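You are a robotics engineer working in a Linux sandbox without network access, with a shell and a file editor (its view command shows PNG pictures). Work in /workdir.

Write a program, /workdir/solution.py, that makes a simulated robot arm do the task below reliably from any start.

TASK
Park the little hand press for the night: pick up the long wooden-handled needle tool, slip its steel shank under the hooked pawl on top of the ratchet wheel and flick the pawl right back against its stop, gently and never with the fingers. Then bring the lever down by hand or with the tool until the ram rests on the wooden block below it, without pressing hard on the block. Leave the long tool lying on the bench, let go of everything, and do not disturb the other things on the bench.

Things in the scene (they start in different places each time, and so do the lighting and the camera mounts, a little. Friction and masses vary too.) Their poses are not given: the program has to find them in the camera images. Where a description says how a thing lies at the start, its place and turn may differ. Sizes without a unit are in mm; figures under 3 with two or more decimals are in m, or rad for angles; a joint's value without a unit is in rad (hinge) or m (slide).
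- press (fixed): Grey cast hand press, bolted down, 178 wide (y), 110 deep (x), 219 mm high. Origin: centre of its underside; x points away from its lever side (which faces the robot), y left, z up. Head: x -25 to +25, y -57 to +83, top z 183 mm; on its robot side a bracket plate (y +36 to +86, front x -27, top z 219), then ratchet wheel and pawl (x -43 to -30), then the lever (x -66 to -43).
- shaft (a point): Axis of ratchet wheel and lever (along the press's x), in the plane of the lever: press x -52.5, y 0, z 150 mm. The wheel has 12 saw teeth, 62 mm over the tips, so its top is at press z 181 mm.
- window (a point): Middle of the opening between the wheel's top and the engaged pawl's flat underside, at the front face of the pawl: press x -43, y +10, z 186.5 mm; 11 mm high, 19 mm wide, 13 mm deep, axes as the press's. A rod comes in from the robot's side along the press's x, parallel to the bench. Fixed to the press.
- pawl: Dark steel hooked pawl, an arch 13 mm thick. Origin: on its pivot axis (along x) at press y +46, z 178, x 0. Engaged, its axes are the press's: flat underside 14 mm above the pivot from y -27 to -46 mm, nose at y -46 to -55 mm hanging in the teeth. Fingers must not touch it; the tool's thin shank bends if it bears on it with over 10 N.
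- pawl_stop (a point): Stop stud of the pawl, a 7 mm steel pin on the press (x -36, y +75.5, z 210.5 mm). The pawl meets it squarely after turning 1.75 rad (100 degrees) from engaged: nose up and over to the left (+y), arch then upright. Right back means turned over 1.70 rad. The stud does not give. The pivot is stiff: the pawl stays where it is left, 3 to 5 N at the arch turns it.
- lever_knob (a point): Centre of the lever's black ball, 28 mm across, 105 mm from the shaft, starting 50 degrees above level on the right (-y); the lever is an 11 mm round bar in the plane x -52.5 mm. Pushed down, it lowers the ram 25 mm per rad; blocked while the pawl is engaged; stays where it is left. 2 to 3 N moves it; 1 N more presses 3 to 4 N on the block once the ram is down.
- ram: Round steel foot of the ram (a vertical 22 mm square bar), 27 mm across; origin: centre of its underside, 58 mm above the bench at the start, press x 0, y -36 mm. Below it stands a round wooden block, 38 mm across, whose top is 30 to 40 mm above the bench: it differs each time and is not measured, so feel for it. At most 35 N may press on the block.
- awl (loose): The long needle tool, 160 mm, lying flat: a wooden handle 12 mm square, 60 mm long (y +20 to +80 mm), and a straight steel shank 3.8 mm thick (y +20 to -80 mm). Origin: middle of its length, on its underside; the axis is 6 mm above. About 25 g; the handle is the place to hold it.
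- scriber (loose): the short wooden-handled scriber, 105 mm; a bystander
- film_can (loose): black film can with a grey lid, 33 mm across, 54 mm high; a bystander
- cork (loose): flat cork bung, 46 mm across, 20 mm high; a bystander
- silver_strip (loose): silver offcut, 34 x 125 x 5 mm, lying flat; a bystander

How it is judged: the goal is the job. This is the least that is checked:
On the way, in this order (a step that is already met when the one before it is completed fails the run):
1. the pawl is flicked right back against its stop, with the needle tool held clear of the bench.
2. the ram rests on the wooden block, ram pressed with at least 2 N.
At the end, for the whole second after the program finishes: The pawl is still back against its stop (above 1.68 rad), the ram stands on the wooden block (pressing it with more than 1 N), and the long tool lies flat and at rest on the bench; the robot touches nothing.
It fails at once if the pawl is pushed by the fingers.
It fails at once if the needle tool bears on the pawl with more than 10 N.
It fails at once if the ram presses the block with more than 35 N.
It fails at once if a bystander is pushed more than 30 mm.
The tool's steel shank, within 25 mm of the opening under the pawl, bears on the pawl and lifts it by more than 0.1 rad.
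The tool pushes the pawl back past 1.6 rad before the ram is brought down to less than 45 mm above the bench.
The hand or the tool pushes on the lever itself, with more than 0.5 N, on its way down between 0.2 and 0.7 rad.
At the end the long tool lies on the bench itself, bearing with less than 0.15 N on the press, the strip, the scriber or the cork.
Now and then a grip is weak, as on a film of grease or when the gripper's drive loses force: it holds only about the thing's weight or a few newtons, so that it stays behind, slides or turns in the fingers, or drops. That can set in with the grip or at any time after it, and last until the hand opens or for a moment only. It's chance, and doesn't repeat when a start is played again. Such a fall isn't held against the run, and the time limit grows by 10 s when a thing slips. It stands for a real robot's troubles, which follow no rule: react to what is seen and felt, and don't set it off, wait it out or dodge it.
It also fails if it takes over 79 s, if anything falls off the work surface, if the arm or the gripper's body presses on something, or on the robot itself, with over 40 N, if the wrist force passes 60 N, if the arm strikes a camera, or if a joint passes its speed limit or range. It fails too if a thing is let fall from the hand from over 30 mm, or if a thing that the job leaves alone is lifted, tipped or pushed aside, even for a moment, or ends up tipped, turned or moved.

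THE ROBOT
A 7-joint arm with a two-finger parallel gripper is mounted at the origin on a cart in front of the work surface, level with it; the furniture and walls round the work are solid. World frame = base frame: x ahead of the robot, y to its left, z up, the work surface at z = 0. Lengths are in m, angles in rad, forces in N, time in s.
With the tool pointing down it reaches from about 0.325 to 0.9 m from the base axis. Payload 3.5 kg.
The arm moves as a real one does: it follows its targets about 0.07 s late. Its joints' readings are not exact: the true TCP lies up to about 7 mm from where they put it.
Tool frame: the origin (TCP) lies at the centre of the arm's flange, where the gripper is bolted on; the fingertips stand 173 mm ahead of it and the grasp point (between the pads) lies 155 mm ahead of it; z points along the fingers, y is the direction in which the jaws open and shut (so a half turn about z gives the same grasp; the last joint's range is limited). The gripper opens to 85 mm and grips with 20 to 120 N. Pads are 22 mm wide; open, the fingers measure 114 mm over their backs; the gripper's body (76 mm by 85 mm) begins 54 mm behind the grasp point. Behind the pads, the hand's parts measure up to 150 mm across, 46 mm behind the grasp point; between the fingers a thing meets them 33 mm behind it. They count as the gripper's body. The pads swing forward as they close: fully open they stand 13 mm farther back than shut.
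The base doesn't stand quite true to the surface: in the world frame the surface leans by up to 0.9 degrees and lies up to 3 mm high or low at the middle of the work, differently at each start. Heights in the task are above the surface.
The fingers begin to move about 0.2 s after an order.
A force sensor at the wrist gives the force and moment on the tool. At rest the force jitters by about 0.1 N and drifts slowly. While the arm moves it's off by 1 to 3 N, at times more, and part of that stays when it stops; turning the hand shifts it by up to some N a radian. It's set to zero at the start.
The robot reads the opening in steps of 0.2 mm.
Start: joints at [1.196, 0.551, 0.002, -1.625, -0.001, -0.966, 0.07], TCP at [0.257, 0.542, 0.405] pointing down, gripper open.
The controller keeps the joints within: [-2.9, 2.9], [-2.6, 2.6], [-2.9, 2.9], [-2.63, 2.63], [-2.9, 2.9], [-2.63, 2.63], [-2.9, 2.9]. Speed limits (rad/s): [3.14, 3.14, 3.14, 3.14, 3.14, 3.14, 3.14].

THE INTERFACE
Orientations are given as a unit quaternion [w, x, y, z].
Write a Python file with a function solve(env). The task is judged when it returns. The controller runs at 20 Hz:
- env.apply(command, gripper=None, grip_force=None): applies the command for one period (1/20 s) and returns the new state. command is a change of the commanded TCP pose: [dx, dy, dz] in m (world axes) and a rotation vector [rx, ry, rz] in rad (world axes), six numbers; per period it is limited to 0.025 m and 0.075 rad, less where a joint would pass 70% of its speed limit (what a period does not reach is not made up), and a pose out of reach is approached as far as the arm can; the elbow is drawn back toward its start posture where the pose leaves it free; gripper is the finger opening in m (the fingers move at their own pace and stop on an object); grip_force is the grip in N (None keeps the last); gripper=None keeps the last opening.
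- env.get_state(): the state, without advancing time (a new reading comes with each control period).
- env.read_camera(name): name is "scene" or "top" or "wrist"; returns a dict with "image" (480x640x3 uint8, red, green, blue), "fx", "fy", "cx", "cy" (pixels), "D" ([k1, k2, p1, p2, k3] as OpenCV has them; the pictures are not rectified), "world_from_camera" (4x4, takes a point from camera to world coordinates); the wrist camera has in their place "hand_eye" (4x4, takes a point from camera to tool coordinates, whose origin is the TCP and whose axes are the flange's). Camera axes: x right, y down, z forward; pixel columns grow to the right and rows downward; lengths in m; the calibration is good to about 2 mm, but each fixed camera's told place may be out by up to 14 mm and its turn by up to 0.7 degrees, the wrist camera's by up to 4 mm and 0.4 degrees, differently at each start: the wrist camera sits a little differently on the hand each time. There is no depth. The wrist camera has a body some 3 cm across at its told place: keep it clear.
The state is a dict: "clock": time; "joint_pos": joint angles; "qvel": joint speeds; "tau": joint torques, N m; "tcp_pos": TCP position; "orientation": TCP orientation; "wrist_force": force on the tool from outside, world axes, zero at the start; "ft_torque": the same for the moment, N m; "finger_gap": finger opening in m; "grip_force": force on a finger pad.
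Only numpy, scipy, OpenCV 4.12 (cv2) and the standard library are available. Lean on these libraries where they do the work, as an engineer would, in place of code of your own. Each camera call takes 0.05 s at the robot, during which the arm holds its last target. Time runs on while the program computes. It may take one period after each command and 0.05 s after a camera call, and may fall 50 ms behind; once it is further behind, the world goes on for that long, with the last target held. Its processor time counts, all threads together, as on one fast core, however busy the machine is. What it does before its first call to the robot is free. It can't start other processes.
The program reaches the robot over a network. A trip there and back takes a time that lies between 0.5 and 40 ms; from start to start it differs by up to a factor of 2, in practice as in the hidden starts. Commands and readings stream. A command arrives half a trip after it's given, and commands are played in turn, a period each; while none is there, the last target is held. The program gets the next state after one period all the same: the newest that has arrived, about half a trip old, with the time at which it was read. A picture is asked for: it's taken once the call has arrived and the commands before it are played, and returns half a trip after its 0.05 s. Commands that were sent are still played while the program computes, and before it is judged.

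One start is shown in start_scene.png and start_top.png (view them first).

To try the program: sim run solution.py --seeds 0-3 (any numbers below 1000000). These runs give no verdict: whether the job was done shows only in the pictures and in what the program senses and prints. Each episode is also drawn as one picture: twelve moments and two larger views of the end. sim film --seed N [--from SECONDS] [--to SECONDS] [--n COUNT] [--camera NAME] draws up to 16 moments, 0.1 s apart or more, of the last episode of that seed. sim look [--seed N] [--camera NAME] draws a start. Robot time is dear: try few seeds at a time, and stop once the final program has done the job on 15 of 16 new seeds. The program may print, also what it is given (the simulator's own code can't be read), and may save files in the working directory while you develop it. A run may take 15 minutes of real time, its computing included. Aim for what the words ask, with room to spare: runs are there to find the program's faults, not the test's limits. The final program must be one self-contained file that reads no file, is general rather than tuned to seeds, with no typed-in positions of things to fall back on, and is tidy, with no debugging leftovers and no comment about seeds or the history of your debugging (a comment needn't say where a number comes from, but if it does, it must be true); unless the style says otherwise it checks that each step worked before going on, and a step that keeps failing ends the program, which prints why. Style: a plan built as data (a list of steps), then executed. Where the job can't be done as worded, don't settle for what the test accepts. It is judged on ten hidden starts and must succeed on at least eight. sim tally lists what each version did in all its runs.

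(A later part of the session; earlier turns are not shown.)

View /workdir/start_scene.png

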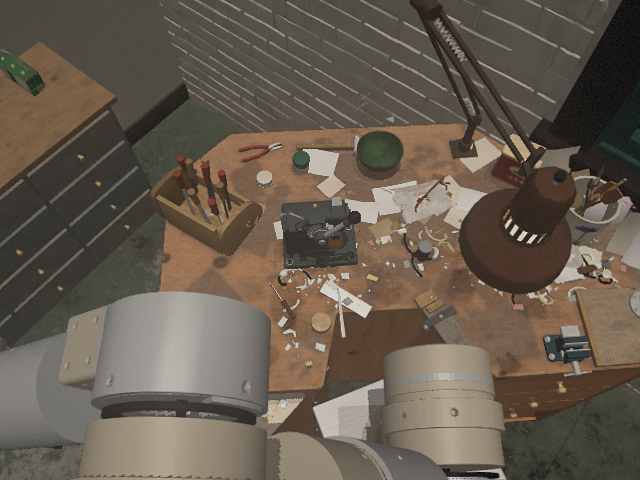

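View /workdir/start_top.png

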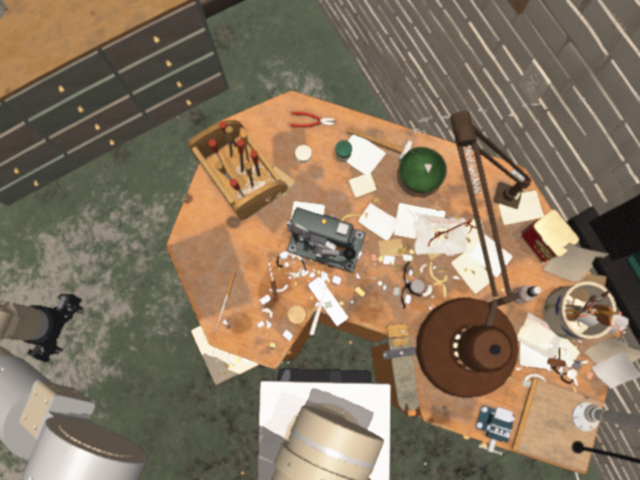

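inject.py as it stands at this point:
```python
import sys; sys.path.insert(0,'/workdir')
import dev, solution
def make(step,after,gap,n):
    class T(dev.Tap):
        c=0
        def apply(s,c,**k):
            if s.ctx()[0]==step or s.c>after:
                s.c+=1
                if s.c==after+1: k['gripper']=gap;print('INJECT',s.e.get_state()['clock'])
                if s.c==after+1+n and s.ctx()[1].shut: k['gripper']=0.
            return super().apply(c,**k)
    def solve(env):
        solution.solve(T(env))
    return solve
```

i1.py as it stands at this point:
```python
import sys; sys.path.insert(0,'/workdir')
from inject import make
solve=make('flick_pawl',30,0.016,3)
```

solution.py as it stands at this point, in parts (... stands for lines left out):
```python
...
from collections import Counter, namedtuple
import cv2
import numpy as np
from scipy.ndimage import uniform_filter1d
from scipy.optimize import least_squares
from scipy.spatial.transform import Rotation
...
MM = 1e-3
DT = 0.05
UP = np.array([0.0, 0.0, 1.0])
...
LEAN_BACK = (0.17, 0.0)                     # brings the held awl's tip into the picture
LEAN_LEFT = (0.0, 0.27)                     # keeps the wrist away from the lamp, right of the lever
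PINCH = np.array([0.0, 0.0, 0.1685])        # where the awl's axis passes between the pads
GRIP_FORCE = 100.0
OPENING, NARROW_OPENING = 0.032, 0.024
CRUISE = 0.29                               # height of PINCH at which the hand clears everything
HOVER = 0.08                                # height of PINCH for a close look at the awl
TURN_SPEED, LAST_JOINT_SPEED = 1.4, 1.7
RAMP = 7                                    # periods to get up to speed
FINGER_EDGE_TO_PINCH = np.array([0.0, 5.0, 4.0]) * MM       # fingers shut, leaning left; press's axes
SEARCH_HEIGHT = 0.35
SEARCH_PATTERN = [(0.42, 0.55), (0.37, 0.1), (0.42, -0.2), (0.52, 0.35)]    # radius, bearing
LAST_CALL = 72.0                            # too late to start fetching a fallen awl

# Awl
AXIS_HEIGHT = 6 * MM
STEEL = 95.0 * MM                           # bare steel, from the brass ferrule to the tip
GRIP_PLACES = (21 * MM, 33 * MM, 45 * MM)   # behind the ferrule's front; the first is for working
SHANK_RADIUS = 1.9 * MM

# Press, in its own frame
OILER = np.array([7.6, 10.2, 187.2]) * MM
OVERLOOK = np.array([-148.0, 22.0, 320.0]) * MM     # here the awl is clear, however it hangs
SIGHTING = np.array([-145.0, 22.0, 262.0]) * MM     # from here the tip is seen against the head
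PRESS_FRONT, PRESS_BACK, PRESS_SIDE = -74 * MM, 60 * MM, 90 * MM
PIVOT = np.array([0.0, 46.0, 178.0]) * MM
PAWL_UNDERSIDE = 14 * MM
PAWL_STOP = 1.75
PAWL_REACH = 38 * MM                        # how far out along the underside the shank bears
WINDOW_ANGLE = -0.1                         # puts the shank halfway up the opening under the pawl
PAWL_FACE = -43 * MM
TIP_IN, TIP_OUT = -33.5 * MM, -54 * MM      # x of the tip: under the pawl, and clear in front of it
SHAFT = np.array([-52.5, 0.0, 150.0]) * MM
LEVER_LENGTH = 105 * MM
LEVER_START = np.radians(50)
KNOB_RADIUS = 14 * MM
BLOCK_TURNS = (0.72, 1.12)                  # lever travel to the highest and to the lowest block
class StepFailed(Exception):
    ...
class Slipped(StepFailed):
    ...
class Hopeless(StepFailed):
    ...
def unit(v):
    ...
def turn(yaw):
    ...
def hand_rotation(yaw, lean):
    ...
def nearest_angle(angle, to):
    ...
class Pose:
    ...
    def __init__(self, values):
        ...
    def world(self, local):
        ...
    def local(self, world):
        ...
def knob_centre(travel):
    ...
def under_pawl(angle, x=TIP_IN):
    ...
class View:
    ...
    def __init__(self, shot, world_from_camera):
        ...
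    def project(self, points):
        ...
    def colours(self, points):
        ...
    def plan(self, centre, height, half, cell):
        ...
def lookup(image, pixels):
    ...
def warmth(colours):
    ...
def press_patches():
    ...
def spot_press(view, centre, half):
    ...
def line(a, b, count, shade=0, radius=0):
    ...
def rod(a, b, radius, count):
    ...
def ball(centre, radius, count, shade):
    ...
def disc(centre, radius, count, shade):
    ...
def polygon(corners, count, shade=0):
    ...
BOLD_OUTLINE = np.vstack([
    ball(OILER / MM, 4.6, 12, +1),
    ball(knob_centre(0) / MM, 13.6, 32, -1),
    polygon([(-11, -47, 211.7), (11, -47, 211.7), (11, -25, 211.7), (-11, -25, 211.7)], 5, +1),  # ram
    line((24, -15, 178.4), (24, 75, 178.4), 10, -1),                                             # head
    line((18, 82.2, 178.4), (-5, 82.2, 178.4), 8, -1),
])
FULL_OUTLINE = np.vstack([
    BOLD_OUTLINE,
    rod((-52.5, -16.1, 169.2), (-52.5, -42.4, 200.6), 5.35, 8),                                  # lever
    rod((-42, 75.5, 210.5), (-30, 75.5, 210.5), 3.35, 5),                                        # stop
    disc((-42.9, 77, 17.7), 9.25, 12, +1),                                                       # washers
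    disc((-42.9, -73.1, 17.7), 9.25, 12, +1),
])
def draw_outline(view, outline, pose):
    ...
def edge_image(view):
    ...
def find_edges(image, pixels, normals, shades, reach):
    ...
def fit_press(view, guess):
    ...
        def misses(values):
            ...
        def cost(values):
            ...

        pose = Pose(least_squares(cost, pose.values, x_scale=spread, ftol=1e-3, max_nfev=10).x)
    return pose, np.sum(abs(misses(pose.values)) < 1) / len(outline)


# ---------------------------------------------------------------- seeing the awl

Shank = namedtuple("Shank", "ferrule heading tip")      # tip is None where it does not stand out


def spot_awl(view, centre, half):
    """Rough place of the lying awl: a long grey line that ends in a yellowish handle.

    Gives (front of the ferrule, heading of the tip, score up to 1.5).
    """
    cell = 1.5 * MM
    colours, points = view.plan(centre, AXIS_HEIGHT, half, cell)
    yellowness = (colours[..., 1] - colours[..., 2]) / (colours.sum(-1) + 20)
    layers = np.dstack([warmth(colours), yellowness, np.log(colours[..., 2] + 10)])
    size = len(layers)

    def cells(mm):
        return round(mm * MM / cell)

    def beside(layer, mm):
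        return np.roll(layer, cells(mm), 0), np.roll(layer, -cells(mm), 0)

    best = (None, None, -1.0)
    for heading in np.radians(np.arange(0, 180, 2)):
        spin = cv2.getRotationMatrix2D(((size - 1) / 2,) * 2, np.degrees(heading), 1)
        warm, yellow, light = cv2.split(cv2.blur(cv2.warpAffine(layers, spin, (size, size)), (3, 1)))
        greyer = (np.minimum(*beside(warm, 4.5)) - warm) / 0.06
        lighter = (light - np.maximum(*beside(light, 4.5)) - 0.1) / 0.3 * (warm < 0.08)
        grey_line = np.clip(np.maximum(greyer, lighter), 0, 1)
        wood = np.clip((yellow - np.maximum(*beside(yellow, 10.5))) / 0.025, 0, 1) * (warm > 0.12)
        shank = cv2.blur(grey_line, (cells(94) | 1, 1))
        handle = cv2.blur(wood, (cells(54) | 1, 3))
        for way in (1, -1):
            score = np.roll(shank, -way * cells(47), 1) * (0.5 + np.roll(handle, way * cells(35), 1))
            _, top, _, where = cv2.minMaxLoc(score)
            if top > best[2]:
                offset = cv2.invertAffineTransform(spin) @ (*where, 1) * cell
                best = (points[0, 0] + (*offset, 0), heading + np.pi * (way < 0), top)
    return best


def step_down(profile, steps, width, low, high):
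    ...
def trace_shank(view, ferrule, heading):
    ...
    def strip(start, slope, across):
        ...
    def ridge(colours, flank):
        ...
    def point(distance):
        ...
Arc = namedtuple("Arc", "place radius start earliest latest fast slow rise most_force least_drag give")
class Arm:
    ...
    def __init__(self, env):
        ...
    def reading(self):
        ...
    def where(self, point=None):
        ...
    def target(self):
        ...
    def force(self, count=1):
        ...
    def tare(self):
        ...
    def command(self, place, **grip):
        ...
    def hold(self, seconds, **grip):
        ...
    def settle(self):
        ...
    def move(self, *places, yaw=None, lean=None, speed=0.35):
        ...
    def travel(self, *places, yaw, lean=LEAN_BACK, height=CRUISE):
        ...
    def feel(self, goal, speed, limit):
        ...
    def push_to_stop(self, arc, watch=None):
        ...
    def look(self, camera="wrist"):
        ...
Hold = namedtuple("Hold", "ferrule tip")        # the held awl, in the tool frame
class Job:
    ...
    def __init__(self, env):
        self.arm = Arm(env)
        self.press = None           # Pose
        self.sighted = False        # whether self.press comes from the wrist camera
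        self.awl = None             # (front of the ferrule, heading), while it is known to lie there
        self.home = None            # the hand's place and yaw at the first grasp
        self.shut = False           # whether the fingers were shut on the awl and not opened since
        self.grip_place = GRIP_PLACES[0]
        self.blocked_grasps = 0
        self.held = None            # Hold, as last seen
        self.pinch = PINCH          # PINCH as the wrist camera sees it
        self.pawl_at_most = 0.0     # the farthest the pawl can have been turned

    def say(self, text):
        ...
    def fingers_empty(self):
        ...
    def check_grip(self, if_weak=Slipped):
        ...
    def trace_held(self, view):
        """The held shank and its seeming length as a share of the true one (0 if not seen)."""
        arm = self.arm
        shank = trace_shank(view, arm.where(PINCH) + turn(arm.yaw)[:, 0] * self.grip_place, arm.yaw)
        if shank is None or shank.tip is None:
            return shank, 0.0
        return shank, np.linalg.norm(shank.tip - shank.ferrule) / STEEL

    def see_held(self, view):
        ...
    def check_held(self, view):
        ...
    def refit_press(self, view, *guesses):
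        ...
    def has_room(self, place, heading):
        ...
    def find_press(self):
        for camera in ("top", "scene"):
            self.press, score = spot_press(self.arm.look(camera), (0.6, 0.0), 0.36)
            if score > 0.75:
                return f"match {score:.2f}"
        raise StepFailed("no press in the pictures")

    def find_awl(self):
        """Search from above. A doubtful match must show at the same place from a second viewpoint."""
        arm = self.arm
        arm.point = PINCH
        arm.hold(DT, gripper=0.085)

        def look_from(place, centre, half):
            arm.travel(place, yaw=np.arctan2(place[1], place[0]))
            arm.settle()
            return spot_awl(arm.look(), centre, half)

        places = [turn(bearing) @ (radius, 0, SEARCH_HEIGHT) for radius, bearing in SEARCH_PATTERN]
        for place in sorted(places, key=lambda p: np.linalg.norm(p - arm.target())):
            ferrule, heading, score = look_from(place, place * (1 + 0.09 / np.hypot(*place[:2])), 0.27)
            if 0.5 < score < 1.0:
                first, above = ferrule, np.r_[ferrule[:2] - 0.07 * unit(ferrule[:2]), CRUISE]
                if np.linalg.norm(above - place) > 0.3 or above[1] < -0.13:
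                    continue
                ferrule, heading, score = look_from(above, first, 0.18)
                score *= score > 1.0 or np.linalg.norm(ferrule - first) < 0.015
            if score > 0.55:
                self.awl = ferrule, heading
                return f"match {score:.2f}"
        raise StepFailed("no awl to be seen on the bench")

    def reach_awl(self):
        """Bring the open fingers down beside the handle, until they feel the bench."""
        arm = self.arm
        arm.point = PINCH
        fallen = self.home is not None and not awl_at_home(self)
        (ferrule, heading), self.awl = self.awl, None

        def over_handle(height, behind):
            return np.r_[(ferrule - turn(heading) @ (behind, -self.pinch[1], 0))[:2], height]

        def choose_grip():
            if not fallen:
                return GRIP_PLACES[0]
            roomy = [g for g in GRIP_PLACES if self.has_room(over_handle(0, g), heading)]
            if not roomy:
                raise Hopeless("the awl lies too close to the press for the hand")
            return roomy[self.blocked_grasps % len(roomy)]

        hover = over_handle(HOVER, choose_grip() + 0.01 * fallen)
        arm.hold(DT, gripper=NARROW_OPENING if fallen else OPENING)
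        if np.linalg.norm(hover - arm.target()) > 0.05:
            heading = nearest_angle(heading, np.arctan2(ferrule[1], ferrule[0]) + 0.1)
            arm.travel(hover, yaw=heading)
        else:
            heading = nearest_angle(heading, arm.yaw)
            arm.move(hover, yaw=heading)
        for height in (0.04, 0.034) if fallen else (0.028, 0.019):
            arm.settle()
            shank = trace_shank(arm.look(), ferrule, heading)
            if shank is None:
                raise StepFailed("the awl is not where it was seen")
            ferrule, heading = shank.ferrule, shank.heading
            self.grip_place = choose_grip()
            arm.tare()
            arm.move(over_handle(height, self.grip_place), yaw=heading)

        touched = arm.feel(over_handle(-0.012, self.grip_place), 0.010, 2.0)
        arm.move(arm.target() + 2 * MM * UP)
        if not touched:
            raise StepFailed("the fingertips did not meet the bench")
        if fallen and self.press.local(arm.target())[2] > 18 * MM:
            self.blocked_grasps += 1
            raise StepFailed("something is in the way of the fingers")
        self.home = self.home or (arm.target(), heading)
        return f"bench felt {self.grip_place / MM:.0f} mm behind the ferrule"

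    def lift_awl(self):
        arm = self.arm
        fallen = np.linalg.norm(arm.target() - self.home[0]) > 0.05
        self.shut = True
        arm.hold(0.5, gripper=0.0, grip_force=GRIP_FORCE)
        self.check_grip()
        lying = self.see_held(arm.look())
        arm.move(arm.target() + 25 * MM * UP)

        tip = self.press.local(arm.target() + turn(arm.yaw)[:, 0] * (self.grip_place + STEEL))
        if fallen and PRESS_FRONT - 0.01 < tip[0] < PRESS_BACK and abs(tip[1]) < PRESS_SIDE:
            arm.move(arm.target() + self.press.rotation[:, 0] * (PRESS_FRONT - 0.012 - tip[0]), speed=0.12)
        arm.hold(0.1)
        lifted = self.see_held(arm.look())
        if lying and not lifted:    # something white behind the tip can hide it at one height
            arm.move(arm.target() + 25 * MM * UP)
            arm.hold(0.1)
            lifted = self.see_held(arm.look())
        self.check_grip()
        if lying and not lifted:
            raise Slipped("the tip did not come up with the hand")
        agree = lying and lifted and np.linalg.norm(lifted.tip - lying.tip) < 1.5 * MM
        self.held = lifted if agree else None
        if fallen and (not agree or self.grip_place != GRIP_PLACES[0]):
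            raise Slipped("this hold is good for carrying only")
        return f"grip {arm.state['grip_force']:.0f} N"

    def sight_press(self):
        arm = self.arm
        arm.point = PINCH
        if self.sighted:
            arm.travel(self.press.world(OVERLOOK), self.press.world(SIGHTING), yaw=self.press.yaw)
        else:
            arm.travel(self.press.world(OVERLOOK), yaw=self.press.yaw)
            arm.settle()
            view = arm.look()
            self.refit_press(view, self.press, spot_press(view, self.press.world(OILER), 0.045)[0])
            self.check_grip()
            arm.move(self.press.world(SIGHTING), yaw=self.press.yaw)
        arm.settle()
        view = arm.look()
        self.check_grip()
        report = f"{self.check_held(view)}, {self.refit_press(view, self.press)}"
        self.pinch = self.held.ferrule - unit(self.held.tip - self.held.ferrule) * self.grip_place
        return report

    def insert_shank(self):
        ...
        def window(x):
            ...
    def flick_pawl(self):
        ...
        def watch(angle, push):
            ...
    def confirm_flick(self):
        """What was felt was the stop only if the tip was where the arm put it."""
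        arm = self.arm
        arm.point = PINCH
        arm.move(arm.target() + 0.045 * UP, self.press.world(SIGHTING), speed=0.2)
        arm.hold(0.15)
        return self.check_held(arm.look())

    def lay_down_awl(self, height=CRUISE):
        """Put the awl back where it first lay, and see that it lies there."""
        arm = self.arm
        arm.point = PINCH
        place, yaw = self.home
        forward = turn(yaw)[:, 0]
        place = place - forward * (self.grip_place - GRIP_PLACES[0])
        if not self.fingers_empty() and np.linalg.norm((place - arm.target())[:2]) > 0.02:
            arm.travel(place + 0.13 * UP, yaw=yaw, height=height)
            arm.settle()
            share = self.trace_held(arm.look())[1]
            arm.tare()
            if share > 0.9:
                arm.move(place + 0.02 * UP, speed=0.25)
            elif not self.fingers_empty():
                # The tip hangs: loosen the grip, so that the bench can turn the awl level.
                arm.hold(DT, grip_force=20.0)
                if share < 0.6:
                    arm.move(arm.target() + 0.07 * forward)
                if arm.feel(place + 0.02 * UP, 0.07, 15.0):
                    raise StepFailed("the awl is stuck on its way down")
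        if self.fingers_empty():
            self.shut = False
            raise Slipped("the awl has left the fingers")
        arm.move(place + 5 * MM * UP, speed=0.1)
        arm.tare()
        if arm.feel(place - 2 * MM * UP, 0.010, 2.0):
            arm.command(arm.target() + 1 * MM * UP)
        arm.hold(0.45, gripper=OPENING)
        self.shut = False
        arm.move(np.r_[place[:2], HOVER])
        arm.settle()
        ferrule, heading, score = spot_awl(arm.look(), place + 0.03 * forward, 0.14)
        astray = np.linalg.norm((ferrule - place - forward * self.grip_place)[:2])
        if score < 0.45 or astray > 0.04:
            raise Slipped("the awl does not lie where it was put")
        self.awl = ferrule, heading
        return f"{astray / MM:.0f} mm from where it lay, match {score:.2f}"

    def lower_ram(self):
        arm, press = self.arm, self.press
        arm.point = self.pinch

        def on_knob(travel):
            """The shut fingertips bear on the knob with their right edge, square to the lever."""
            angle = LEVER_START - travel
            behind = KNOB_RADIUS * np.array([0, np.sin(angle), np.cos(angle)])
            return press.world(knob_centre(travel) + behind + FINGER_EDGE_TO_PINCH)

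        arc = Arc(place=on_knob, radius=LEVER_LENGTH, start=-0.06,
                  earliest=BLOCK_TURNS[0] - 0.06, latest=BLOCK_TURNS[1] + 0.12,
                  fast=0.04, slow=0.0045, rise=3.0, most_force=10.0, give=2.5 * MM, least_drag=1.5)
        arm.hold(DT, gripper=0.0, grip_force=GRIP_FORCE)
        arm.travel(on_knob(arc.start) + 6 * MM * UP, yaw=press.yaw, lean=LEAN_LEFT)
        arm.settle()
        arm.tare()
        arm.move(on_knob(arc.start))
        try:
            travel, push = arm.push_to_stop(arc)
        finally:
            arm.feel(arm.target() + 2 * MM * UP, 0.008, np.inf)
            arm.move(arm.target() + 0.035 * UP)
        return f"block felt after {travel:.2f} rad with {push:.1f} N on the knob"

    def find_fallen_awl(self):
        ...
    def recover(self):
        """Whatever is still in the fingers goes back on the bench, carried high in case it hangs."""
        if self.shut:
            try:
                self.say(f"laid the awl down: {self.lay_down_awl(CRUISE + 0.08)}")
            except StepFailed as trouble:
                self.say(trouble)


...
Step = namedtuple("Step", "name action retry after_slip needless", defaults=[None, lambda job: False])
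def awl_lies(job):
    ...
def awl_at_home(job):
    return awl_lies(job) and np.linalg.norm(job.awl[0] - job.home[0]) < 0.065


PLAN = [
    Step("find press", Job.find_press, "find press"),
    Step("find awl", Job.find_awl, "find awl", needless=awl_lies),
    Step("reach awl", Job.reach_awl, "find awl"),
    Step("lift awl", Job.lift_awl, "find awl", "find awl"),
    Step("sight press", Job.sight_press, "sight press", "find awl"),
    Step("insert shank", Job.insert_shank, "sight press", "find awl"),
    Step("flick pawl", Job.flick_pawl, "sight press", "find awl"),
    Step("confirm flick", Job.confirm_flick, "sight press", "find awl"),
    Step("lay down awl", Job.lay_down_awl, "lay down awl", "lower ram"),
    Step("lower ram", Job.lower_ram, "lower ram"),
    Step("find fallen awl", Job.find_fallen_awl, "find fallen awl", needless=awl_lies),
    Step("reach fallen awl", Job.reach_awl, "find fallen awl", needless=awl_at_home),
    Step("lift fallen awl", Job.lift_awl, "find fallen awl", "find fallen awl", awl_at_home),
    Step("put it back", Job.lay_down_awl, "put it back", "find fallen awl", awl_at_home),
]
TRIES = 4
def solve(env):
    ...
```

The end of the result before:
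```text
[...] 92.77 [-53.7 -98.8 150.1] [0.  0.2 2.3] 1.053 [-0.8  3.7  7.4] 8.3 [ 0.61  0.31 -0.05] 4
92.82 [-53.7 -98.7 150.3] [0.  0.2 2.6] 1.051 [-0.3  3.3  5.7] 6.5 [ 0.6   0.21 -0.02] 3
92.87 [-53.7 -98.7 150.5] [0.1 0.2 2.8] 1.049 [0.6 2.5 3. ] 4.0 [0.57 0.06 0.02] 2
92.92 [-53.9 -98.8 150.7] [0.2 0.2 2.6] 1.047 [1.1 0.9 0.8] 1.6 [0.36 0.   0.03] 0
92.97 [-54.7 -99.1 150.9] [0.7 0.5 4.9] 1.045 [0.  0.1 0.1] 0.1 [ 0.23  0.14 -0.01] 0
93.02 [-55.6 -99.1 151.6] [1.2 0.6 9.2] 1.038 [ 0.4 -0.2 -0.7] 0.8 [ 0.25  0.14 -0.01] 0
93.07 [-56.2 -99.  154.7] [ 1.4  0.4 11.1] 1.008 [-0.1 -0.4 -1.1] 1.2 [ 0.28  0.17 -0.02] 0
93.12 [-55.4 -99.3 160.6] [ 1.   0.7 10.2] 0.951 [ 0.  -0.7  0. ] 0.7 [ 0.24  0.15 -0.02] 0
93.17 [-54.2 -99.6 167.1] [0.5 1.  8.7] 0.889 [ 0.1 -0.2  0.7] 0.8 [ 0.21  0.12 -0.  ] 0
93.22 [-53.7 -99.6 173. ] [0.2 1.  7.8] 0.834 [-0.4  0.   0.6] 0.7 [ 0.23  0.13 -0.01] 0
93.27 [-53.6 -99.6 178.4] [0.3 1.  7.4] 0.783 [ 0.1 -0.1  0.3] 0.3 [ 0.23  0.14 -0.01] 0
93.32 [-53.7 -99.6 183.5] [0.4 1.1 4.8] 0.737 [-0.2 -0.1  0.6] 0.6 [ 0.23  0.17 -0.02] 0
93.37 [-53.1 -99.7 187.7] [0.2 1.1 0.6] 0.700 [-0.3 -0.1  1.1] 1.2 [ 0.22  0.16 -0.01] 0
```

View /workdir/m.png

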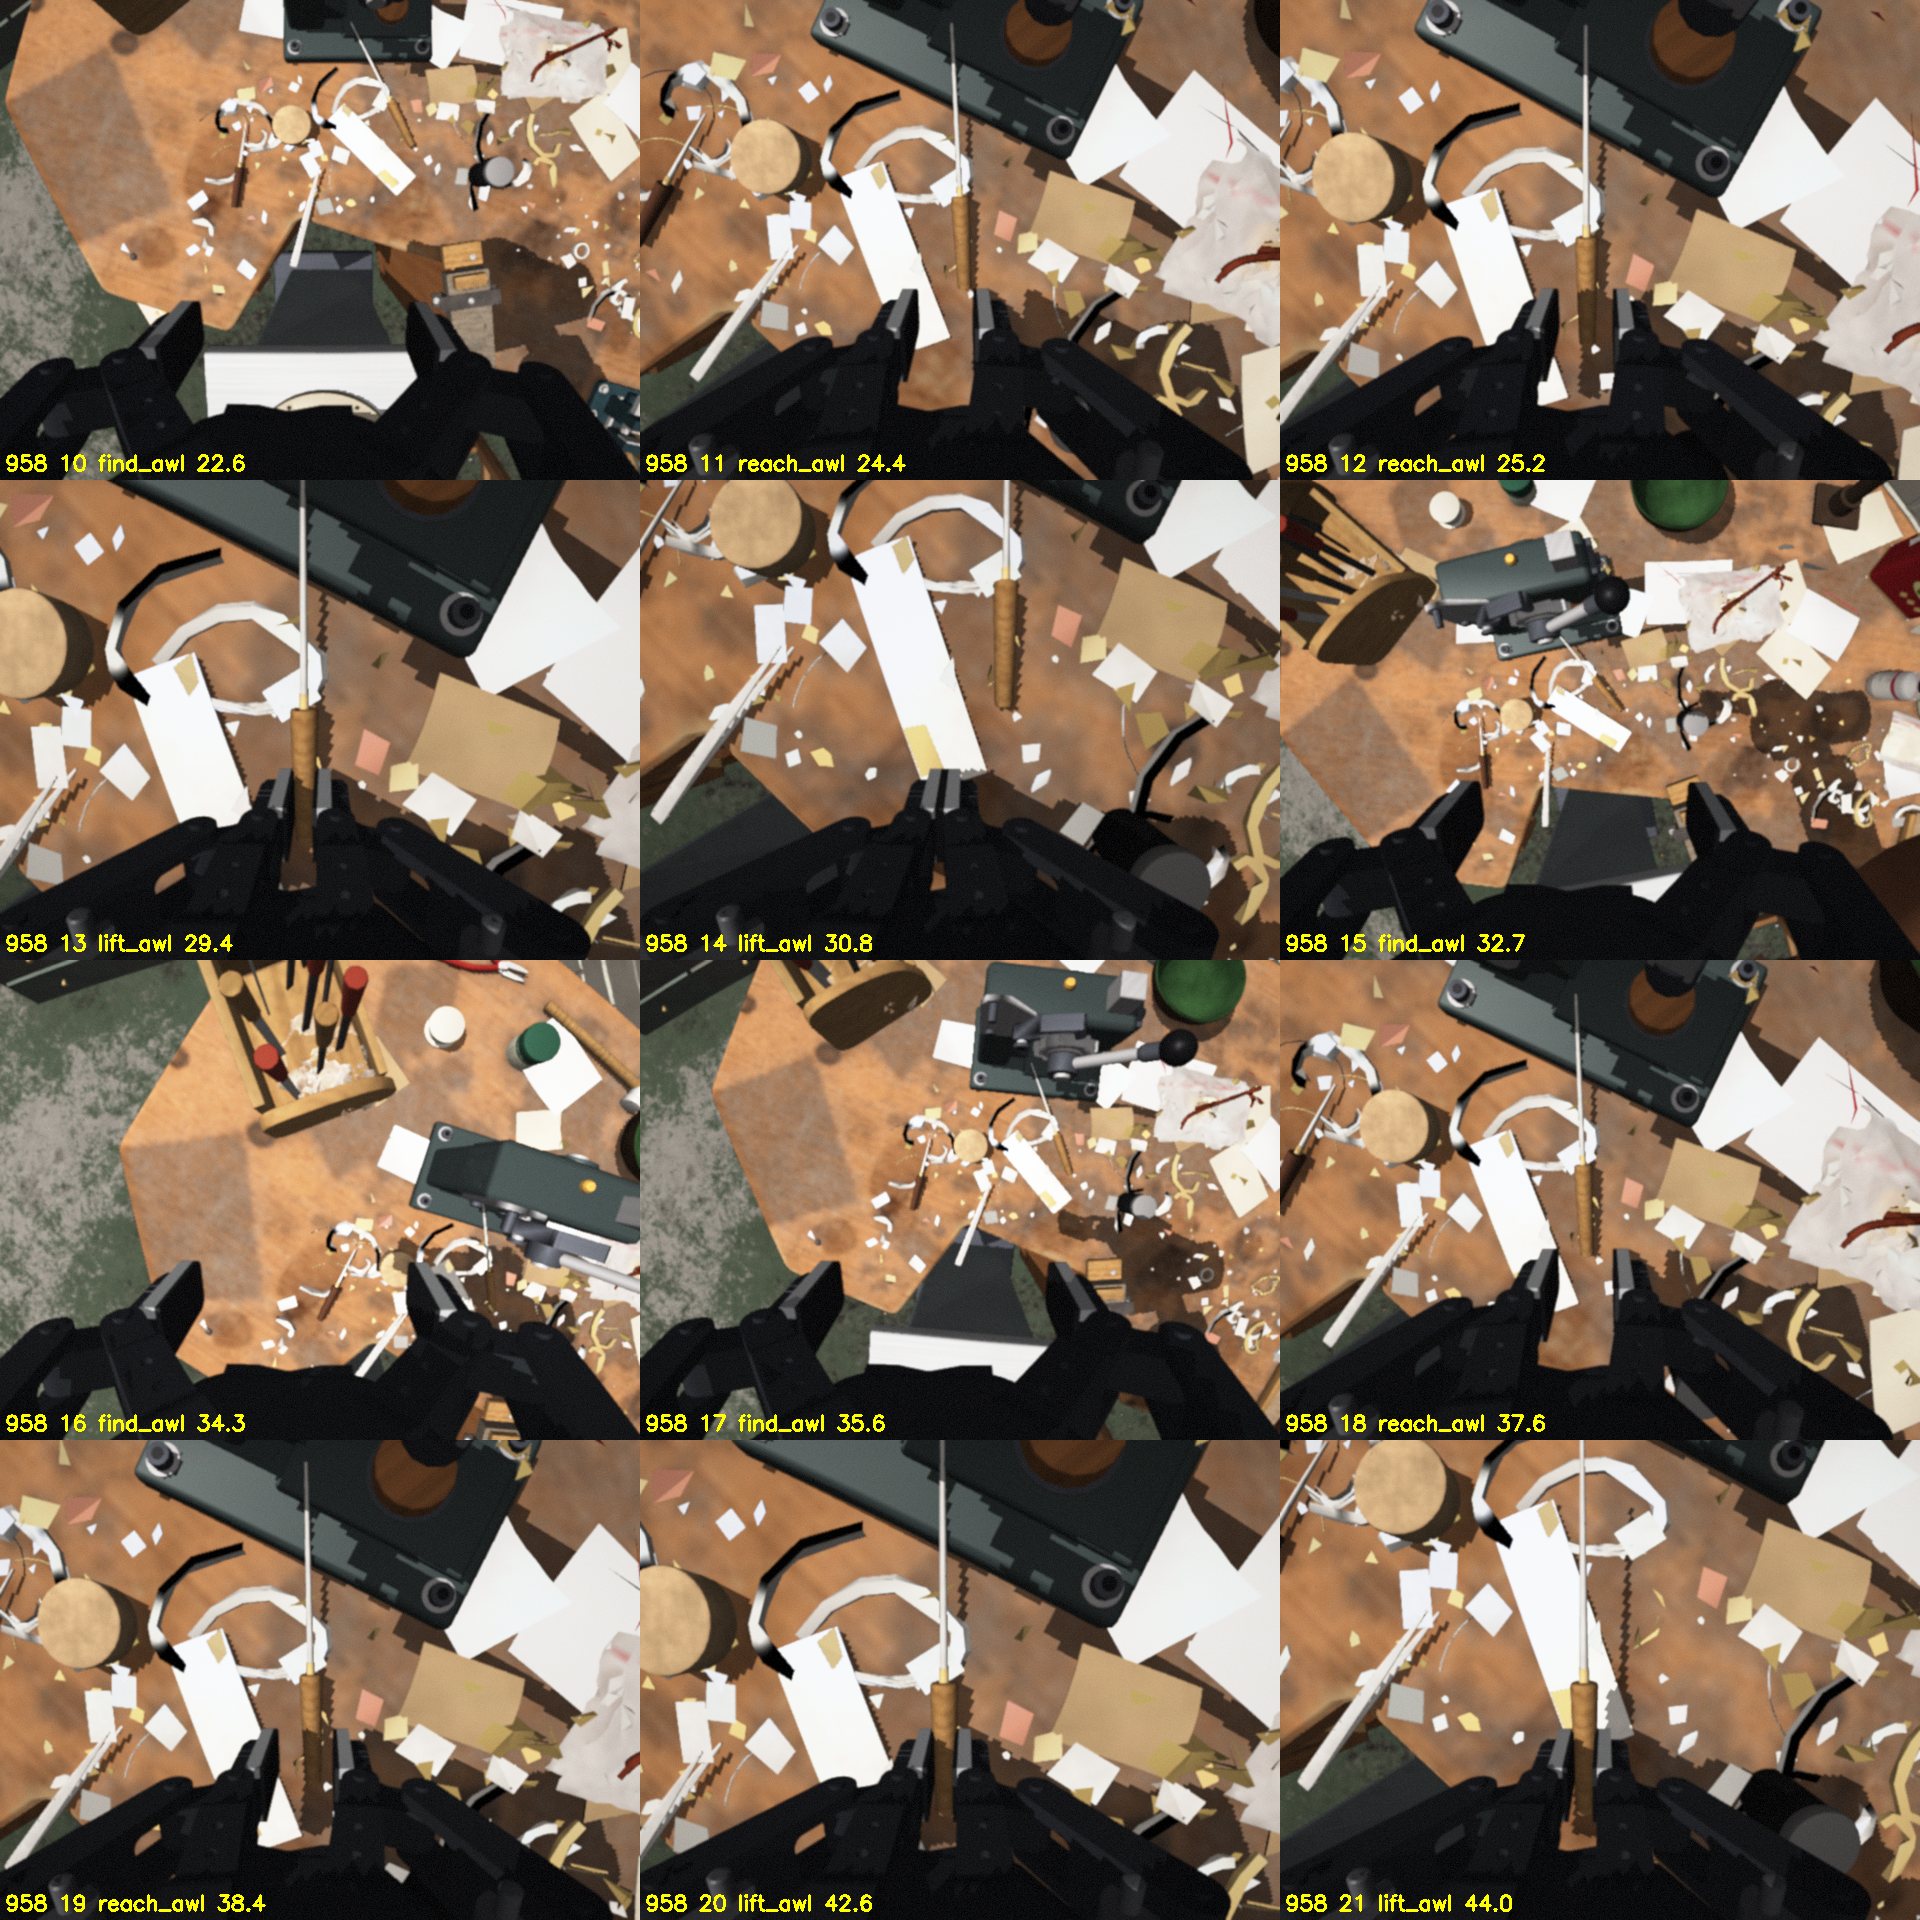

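```bash
cd /workdir; python3 - <<'E'
s=open('solution.py').read()
def R(a,b):
    global s
    assert s.count(a)==1,(s.count(a),a)
    s=s.replace(a,b)
def B(a,b,new):
    global s
    i=s.index(a);j=s.index(b,i) if b else len(s)
    s=s[:i]+new+s[j:]
R('''as a share of the true one (0 if not seen)."""''','''as a share of the true one.

        The share is 0 if the tip is not seen, and endless if the shank runs out of the picture.
        """''')
R('''            return shank, 0.0
''','''            return shank, 0.0
        if view.project(shank.tip)[1] < 4:
            return shank, np.inf
''')
B("SEARCH_PATTERN =","LAST_CALL",'''SEARCH_PATTERN = [(0.42, 0.55), (0.37, 0.1), (0.52, 0.35), (0.42, -0.2)]    # radius, bearing
''')
R("SIGHTING = np","FORECOURT = np.array([-185.0, 0.0, 290.0]) * MM     # from here the bench before the press is seen\nSIGHTING = np")
B("    def find_awl","    def reach_awl",'''    def find_awl(self):
        """Search from above. A doubtful match must show at the same place from a second viewpoint."""
        arm = self.arm
        arm.point = PINCH
        arm.hold(DT, gripper=0.085 if arm.target()[2] > 2 * HOVER else OPENING)

        def look_from(place, centre, half):
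            if place[2] < CRUISE - 0.05:
                arm.move(place)
            else:
                arm.travel(place, yaw=np.arctan2(place[1], place[0]))
            arm.settle()
            return spot_awl(arm.look(), centre, half)

        places = [turn(bearing) @ (radius, 0, SEARCH_HEIGHT) for radius, bearing in SEARCH_PATTERN]
        if self.home:
            places.insert(0, self.press.world(FORECOURT))
            places[:2] = sorted(places[:2], key=lambda p: np.linalg.norm(p - arm.target()))
        if arm.target()[2] < 2 * HOVER:
            ferrule, heading, score = look_from(np.r_[arm.target()[:2], 1.3 * HOVER], arm.target(), 0.17)
            places *= score < 0.8
        for place in places:
            ferrule, heading, score = look_from(place, place * (1 + 0.09 / np.hypot(*place[:2])), 0.27)
            if 0.5 < score < 0.9:
                first, above = ferrule, np.r_[ferrule[:2] - 0.07 * unit(ferrule[:2]), CRUISE]
                if np.hypot(*above[:2]) < 0.3 or above[1] < -0.13:
                    continue
                ferrule, heading, score = look_from(above, first, 0.18)
                if score < 0.9 and np.linalg.norm(ferrule - first) > 0.015:
                    continue
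            if score > 0.55:
                break
        else:
            if places:
                raise StepFailed("no awl to be seen on the bench")
        self.awl = ferrule, heading
        return f"match {score:.2f}"

''')
B("    def find_awl","    def reach_awl",'''    def awl_sightings(self):
        """Look for the awl from one place after another, the likeliest first; yields good matches."""
        arm = self.arm

        def look_from(place, centre, half):
            arm.travel(place, yaw=np.arctan2(place[1], place[0]))
            arm.settle()
            return spot_awl(arm.look(), centre, half)

        if arm.target()[2] < 2 * HOVER:
            arm.move(np.r_[arm.target()[:2], 1.3 * HOVER])
            arm.settle()
            found = spot_awl(arm.look(), arm.target(), 0.17)
            if found.score > 0.8:
                yield found
        places = [turn(bearing) @ (radius, 0, SEARCH_HEIGHT) for radius, bearing in SEARCH_PATTERN]
        if self.home:
            places[:1] = sorted([places[0], self.press.world(FORECOURT)],
                                key=lambda place: np.linalg.norm(place - arm.target()))
        for place in places:
            found = look_from(place, place[:2] + 0.09 * unit(place[:2]), 0.27)
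            above = np.r_[found.ferrule[:2] - 0.07 * unit(found.ferrule[:2]), CRUISE]
            if found.score > 0.9:
                yield found
            elif found.score > 0.5 and np.hypot(*above[:2]) > 0.3 and above[1] > RIGHT_LIMIT:
                # A doubtful match must show at the same place from a second viewpoint.
                again = look_from(above, found.ferrule, 0.18)
                if again.score > (0.55 if np.linalg.norm(again.ferrule - found.ferrule) < 0.015 else 0.9):
                    yield again

    def find_awl(self):
        self.arm.point = PINCH
        self.arm.hold(DT, gripper=OPENING if self.home else 0.085)
        self.awl = next(self.awl_sightings(), None)
        if self.awl is None:
            raise StepFailed("no awl to be seen on the bench")
        return f"match {self.awl.score:.2f}"

''')
R("LAST_CALL =","RIGHT_LIMIT = -0.13                         # the search keeps left of this, away from the lamp\nLAST_CALL =")
R('Shank = namedtuple(','Match = namedtuple("Match", "ferrule heading score")    # front of the ferrule, heading of the tip\nShank = namedtuple(')
R('''handle.

    Gives (front of the ferrule, heading of the tip, score up to 1.5).
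''','''handle.

    Gives the best Match, with a score of up to 1.5.
''')
R("best = (None, None, -1.0)","best = Match(None, None, -1.0)")
R("top > best[2]","top > best.score")
R("best = (points[0, 0]","best = Match(points[0, 0]")
R("# (front of the ferrule, heading), while it is known to lie there","# Match, while the awl is known to lie there")
R("(ferrule, heading), self.awl = self.awl, None","(ferrule, heading, _), self.awl = self.awl, None")
R("job.awl[0] - job.home[0]","job.awl.ferrule - job.home[0]")
B("        ferrule, heading, score = spot_awl(arm.look(), place + 0.03","    def lower_ram",'''        found = spot_awl(arm.look(), place + 0.03 * forward, 0.14)
        astray = np.linalg.norm((found.ferrule - place - forward * self.grip_place)[:2])
        if found.score < 0.45 or astray > 0.04:
            raise Slipped("the awl does not lie where it was put")
        self.awl = found
        return f"{astray / MM:.0f} mm from where it lay, match {found.score:.2f}"

''')
R('''        touched = arm.feel(over_handle(-0.012, self.grip_place), 0.010, 2.0)
''','''        touched = (fallen and arm.feel(over_handle(0.019, self.grip_place), 0.02, 2.0)
                   or arm.feel(over_handle(-0.012, self.grip_place), 0.010, 2.0))
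''')
R('''        arm.move(arm.target() + 25 * MM * UP)

        tip =''','''        arm.move(arm.target() + 25 * MM * UP)
        self.check_grip()

        tip =''')
R('''            arm.move(arm.target() + self.press.rotation[:, 0] * (PRESS_FRONT - 0.012 - tip[0]), speed=0.12)
''','''            out_from_under = self.press.rotation @ (PRESS_FRONT - 0.012 - tip[0], 0, 0.04)
            arm.move(arm.target() + out_from_under, speed=0.15)
''')
R('''        if lying and not lifted:
            raise Slipped("the tip did not come up with the hand")
''','''        if lying and not lifted:
            raise Slipped("the tip did not come up with the hand")
''')
open('solution.py','w').write(s)
E
echo "import sys; sys.path.insert(0,'/workdir')
from inject import make
solve=make('sight_press',40,0.01185,500)" > i2.py; echo "import sys; sys.path.insert(0,'/workdir')
from inject import make
solve=make('lay_down_awl',12,0.016,3)" > i3.py; sim run i2.py --seeds 3; sim run i3.py --seeds 5;  sim run i1.py --seeds 8
```

```text
seed 3: ran (56.35 s, 0.43 s of it while the program computed)
  peaks (forces smoothed over 0.04 s; joint_speed as a share of its limit): {'wrist_N': 12.87, 'joint_speed': 0.63}
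  printed:
    log d/run_225835255.pkl
      0.0 s  find press: match 0.88
      1.9 s  find awl: match 1.50
      7.8 s  reach awl: bench felt 21 mm behind the ferrule
      8.9 s  lift awl: grip 98 N
    INJECT 10.875
     12.0 s  sight press failed: the grip has fallen to 3 N
     17.7 s  laid the awl down: 2 mm from where it lay, match 1.50
     21.6 s  reach awl: bench felt 21 mm behind the ferrule
     22.7 s  lift awl: grip 98 N
     25.1 s  sight press: the tip has moved 2.6 mm, 82% of the outline fits
     28.6 s  insert shank: nothing touched
     35.8 s  flick pawl: stop felt at 1.90 rad with 5.1 N
     36.8 s  confirm flick: the tip has moved 0.6 mm
     41.4 s  lay down awl: 2 mm from where it lay, match 1.50
     55.0 s  lower ram: block felt after 0.96 rad with 6.7 N on the knob
     55.0 s  the press is parked
seed 3 drawn, picture: /workdir/pics/film_23_3.png
1 run
seed 5: ran (65.04 s, 0.7 s of it while the program computed)
  peaks (forces smoothed over 0.04 s; joint_speed as a share of its limit): {'wrist_N': 14.74, 'joint_speed': 0.7}
  printed:
    log d/run_225893707.pkl
      0.0 s  find press: match 0.90
      1.9 s  find awl: match 1.50
      7.5 s  reach awl: bench felt 21 mm behind the ferrule
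      8.6 s  lift awl: grip 98 N
     12.1 s  sight press failed: the awl's tip is not where it should be
     18.1 s  laid the awl down: 1 mm from where it lay, match 1.50
     21.6 s  reach awl: bench felt 21 mm behind the ferrule
     22.7 s  lift awl: grip 98 N
     25.4 s  sight press failed: the awl's tip is not where it should be
     31.5 s  laid the awl down: 1 mm from where it lay, match 1.50
     34.9 s  reach awl: bench felt 21 mm behind the ferrule
     36.1 s  lift awl: grip 98 N
     38.8 s  sight press failed: the awl's tip is not where it should be
     44.9 s  laid the awl down: 1 mm from where it lay, match 1.50
     48.3 s  reach awl: bench felt 21 mm behind the ferrule
     49.3 s  lift awl failed: the fingers are empty
     49.3 s  the awl has left the fingers
     50.2 s  find awl: match 1.50
     53.8 s  reach awl: bench felt 21 mm behind the ferrule
     54.9 s  lift awl: grip 98 N
     57.7 s  sight press failed: the awl's tip is not where it should be
     63.7 s  laid the awl down: 1 mm from where it lay, match 1.50
     63.7 s  giving up at 'sight press': the awl's tip is not where it should be
seed 5 drawn, picture: /workdir/pics/film_24_5.png
1 run
seed 8: ran (40.02 s, 1.04 s of it while the program computed)
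  peaks (forces smoothed over 0.04 s; joint_speed as a share of its limit): {'wrist_N': 17.1, 'joint_speed': 0.72}
  printed:
    log d/run_225980291.pkl
      0.0 s  find press: match 0.91
      1.9 s  find awl: match 1.50
      4.3 s  reach awl failed: the awl is not where it was seen
      5.1 s  find awl: match 1.50
      6.0 s  reach awl failed: the awl is not where it was seen
      6.7 s  find awl: match 1.50
      7.6 s  reach awl failed: the awl is not where it was seen
      8.3 s  find awl: match 1.50
     12.0 s  reach awl: bench felt 21 mm behind the ferrule
     13.7 s  lift awl: grip 98 N
     16.6 s  sight press: the tip has moved 1.5 mm, 86% of the outline fits
     20.1 s  insert shank: nothing touched
    INJECT 21.6083
     22.4 s  flick pawl failed: the grip has fallen to 0 N
     23.6 s  sight press failed: the fingers are empty
     23.6 s  the awl has left the fingers
     24.5 s  find awl: match 0.93
     29.8 s  reach awl: bench felt 45 mm behind the ferrule
     31.9 s  lift awl failed: this hold is good for carrying only
     37.9 s  laid the awl down: 2 mm from where it lay, match 1.50
     38.7 s  reach awl failed: the awl is not where it was seen
     38.7 s  giving up at 'reach awl': the awl is not where it was seen
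seed 8 drawn, picture: /workdir/pics/film_25_8.png
1 run
```

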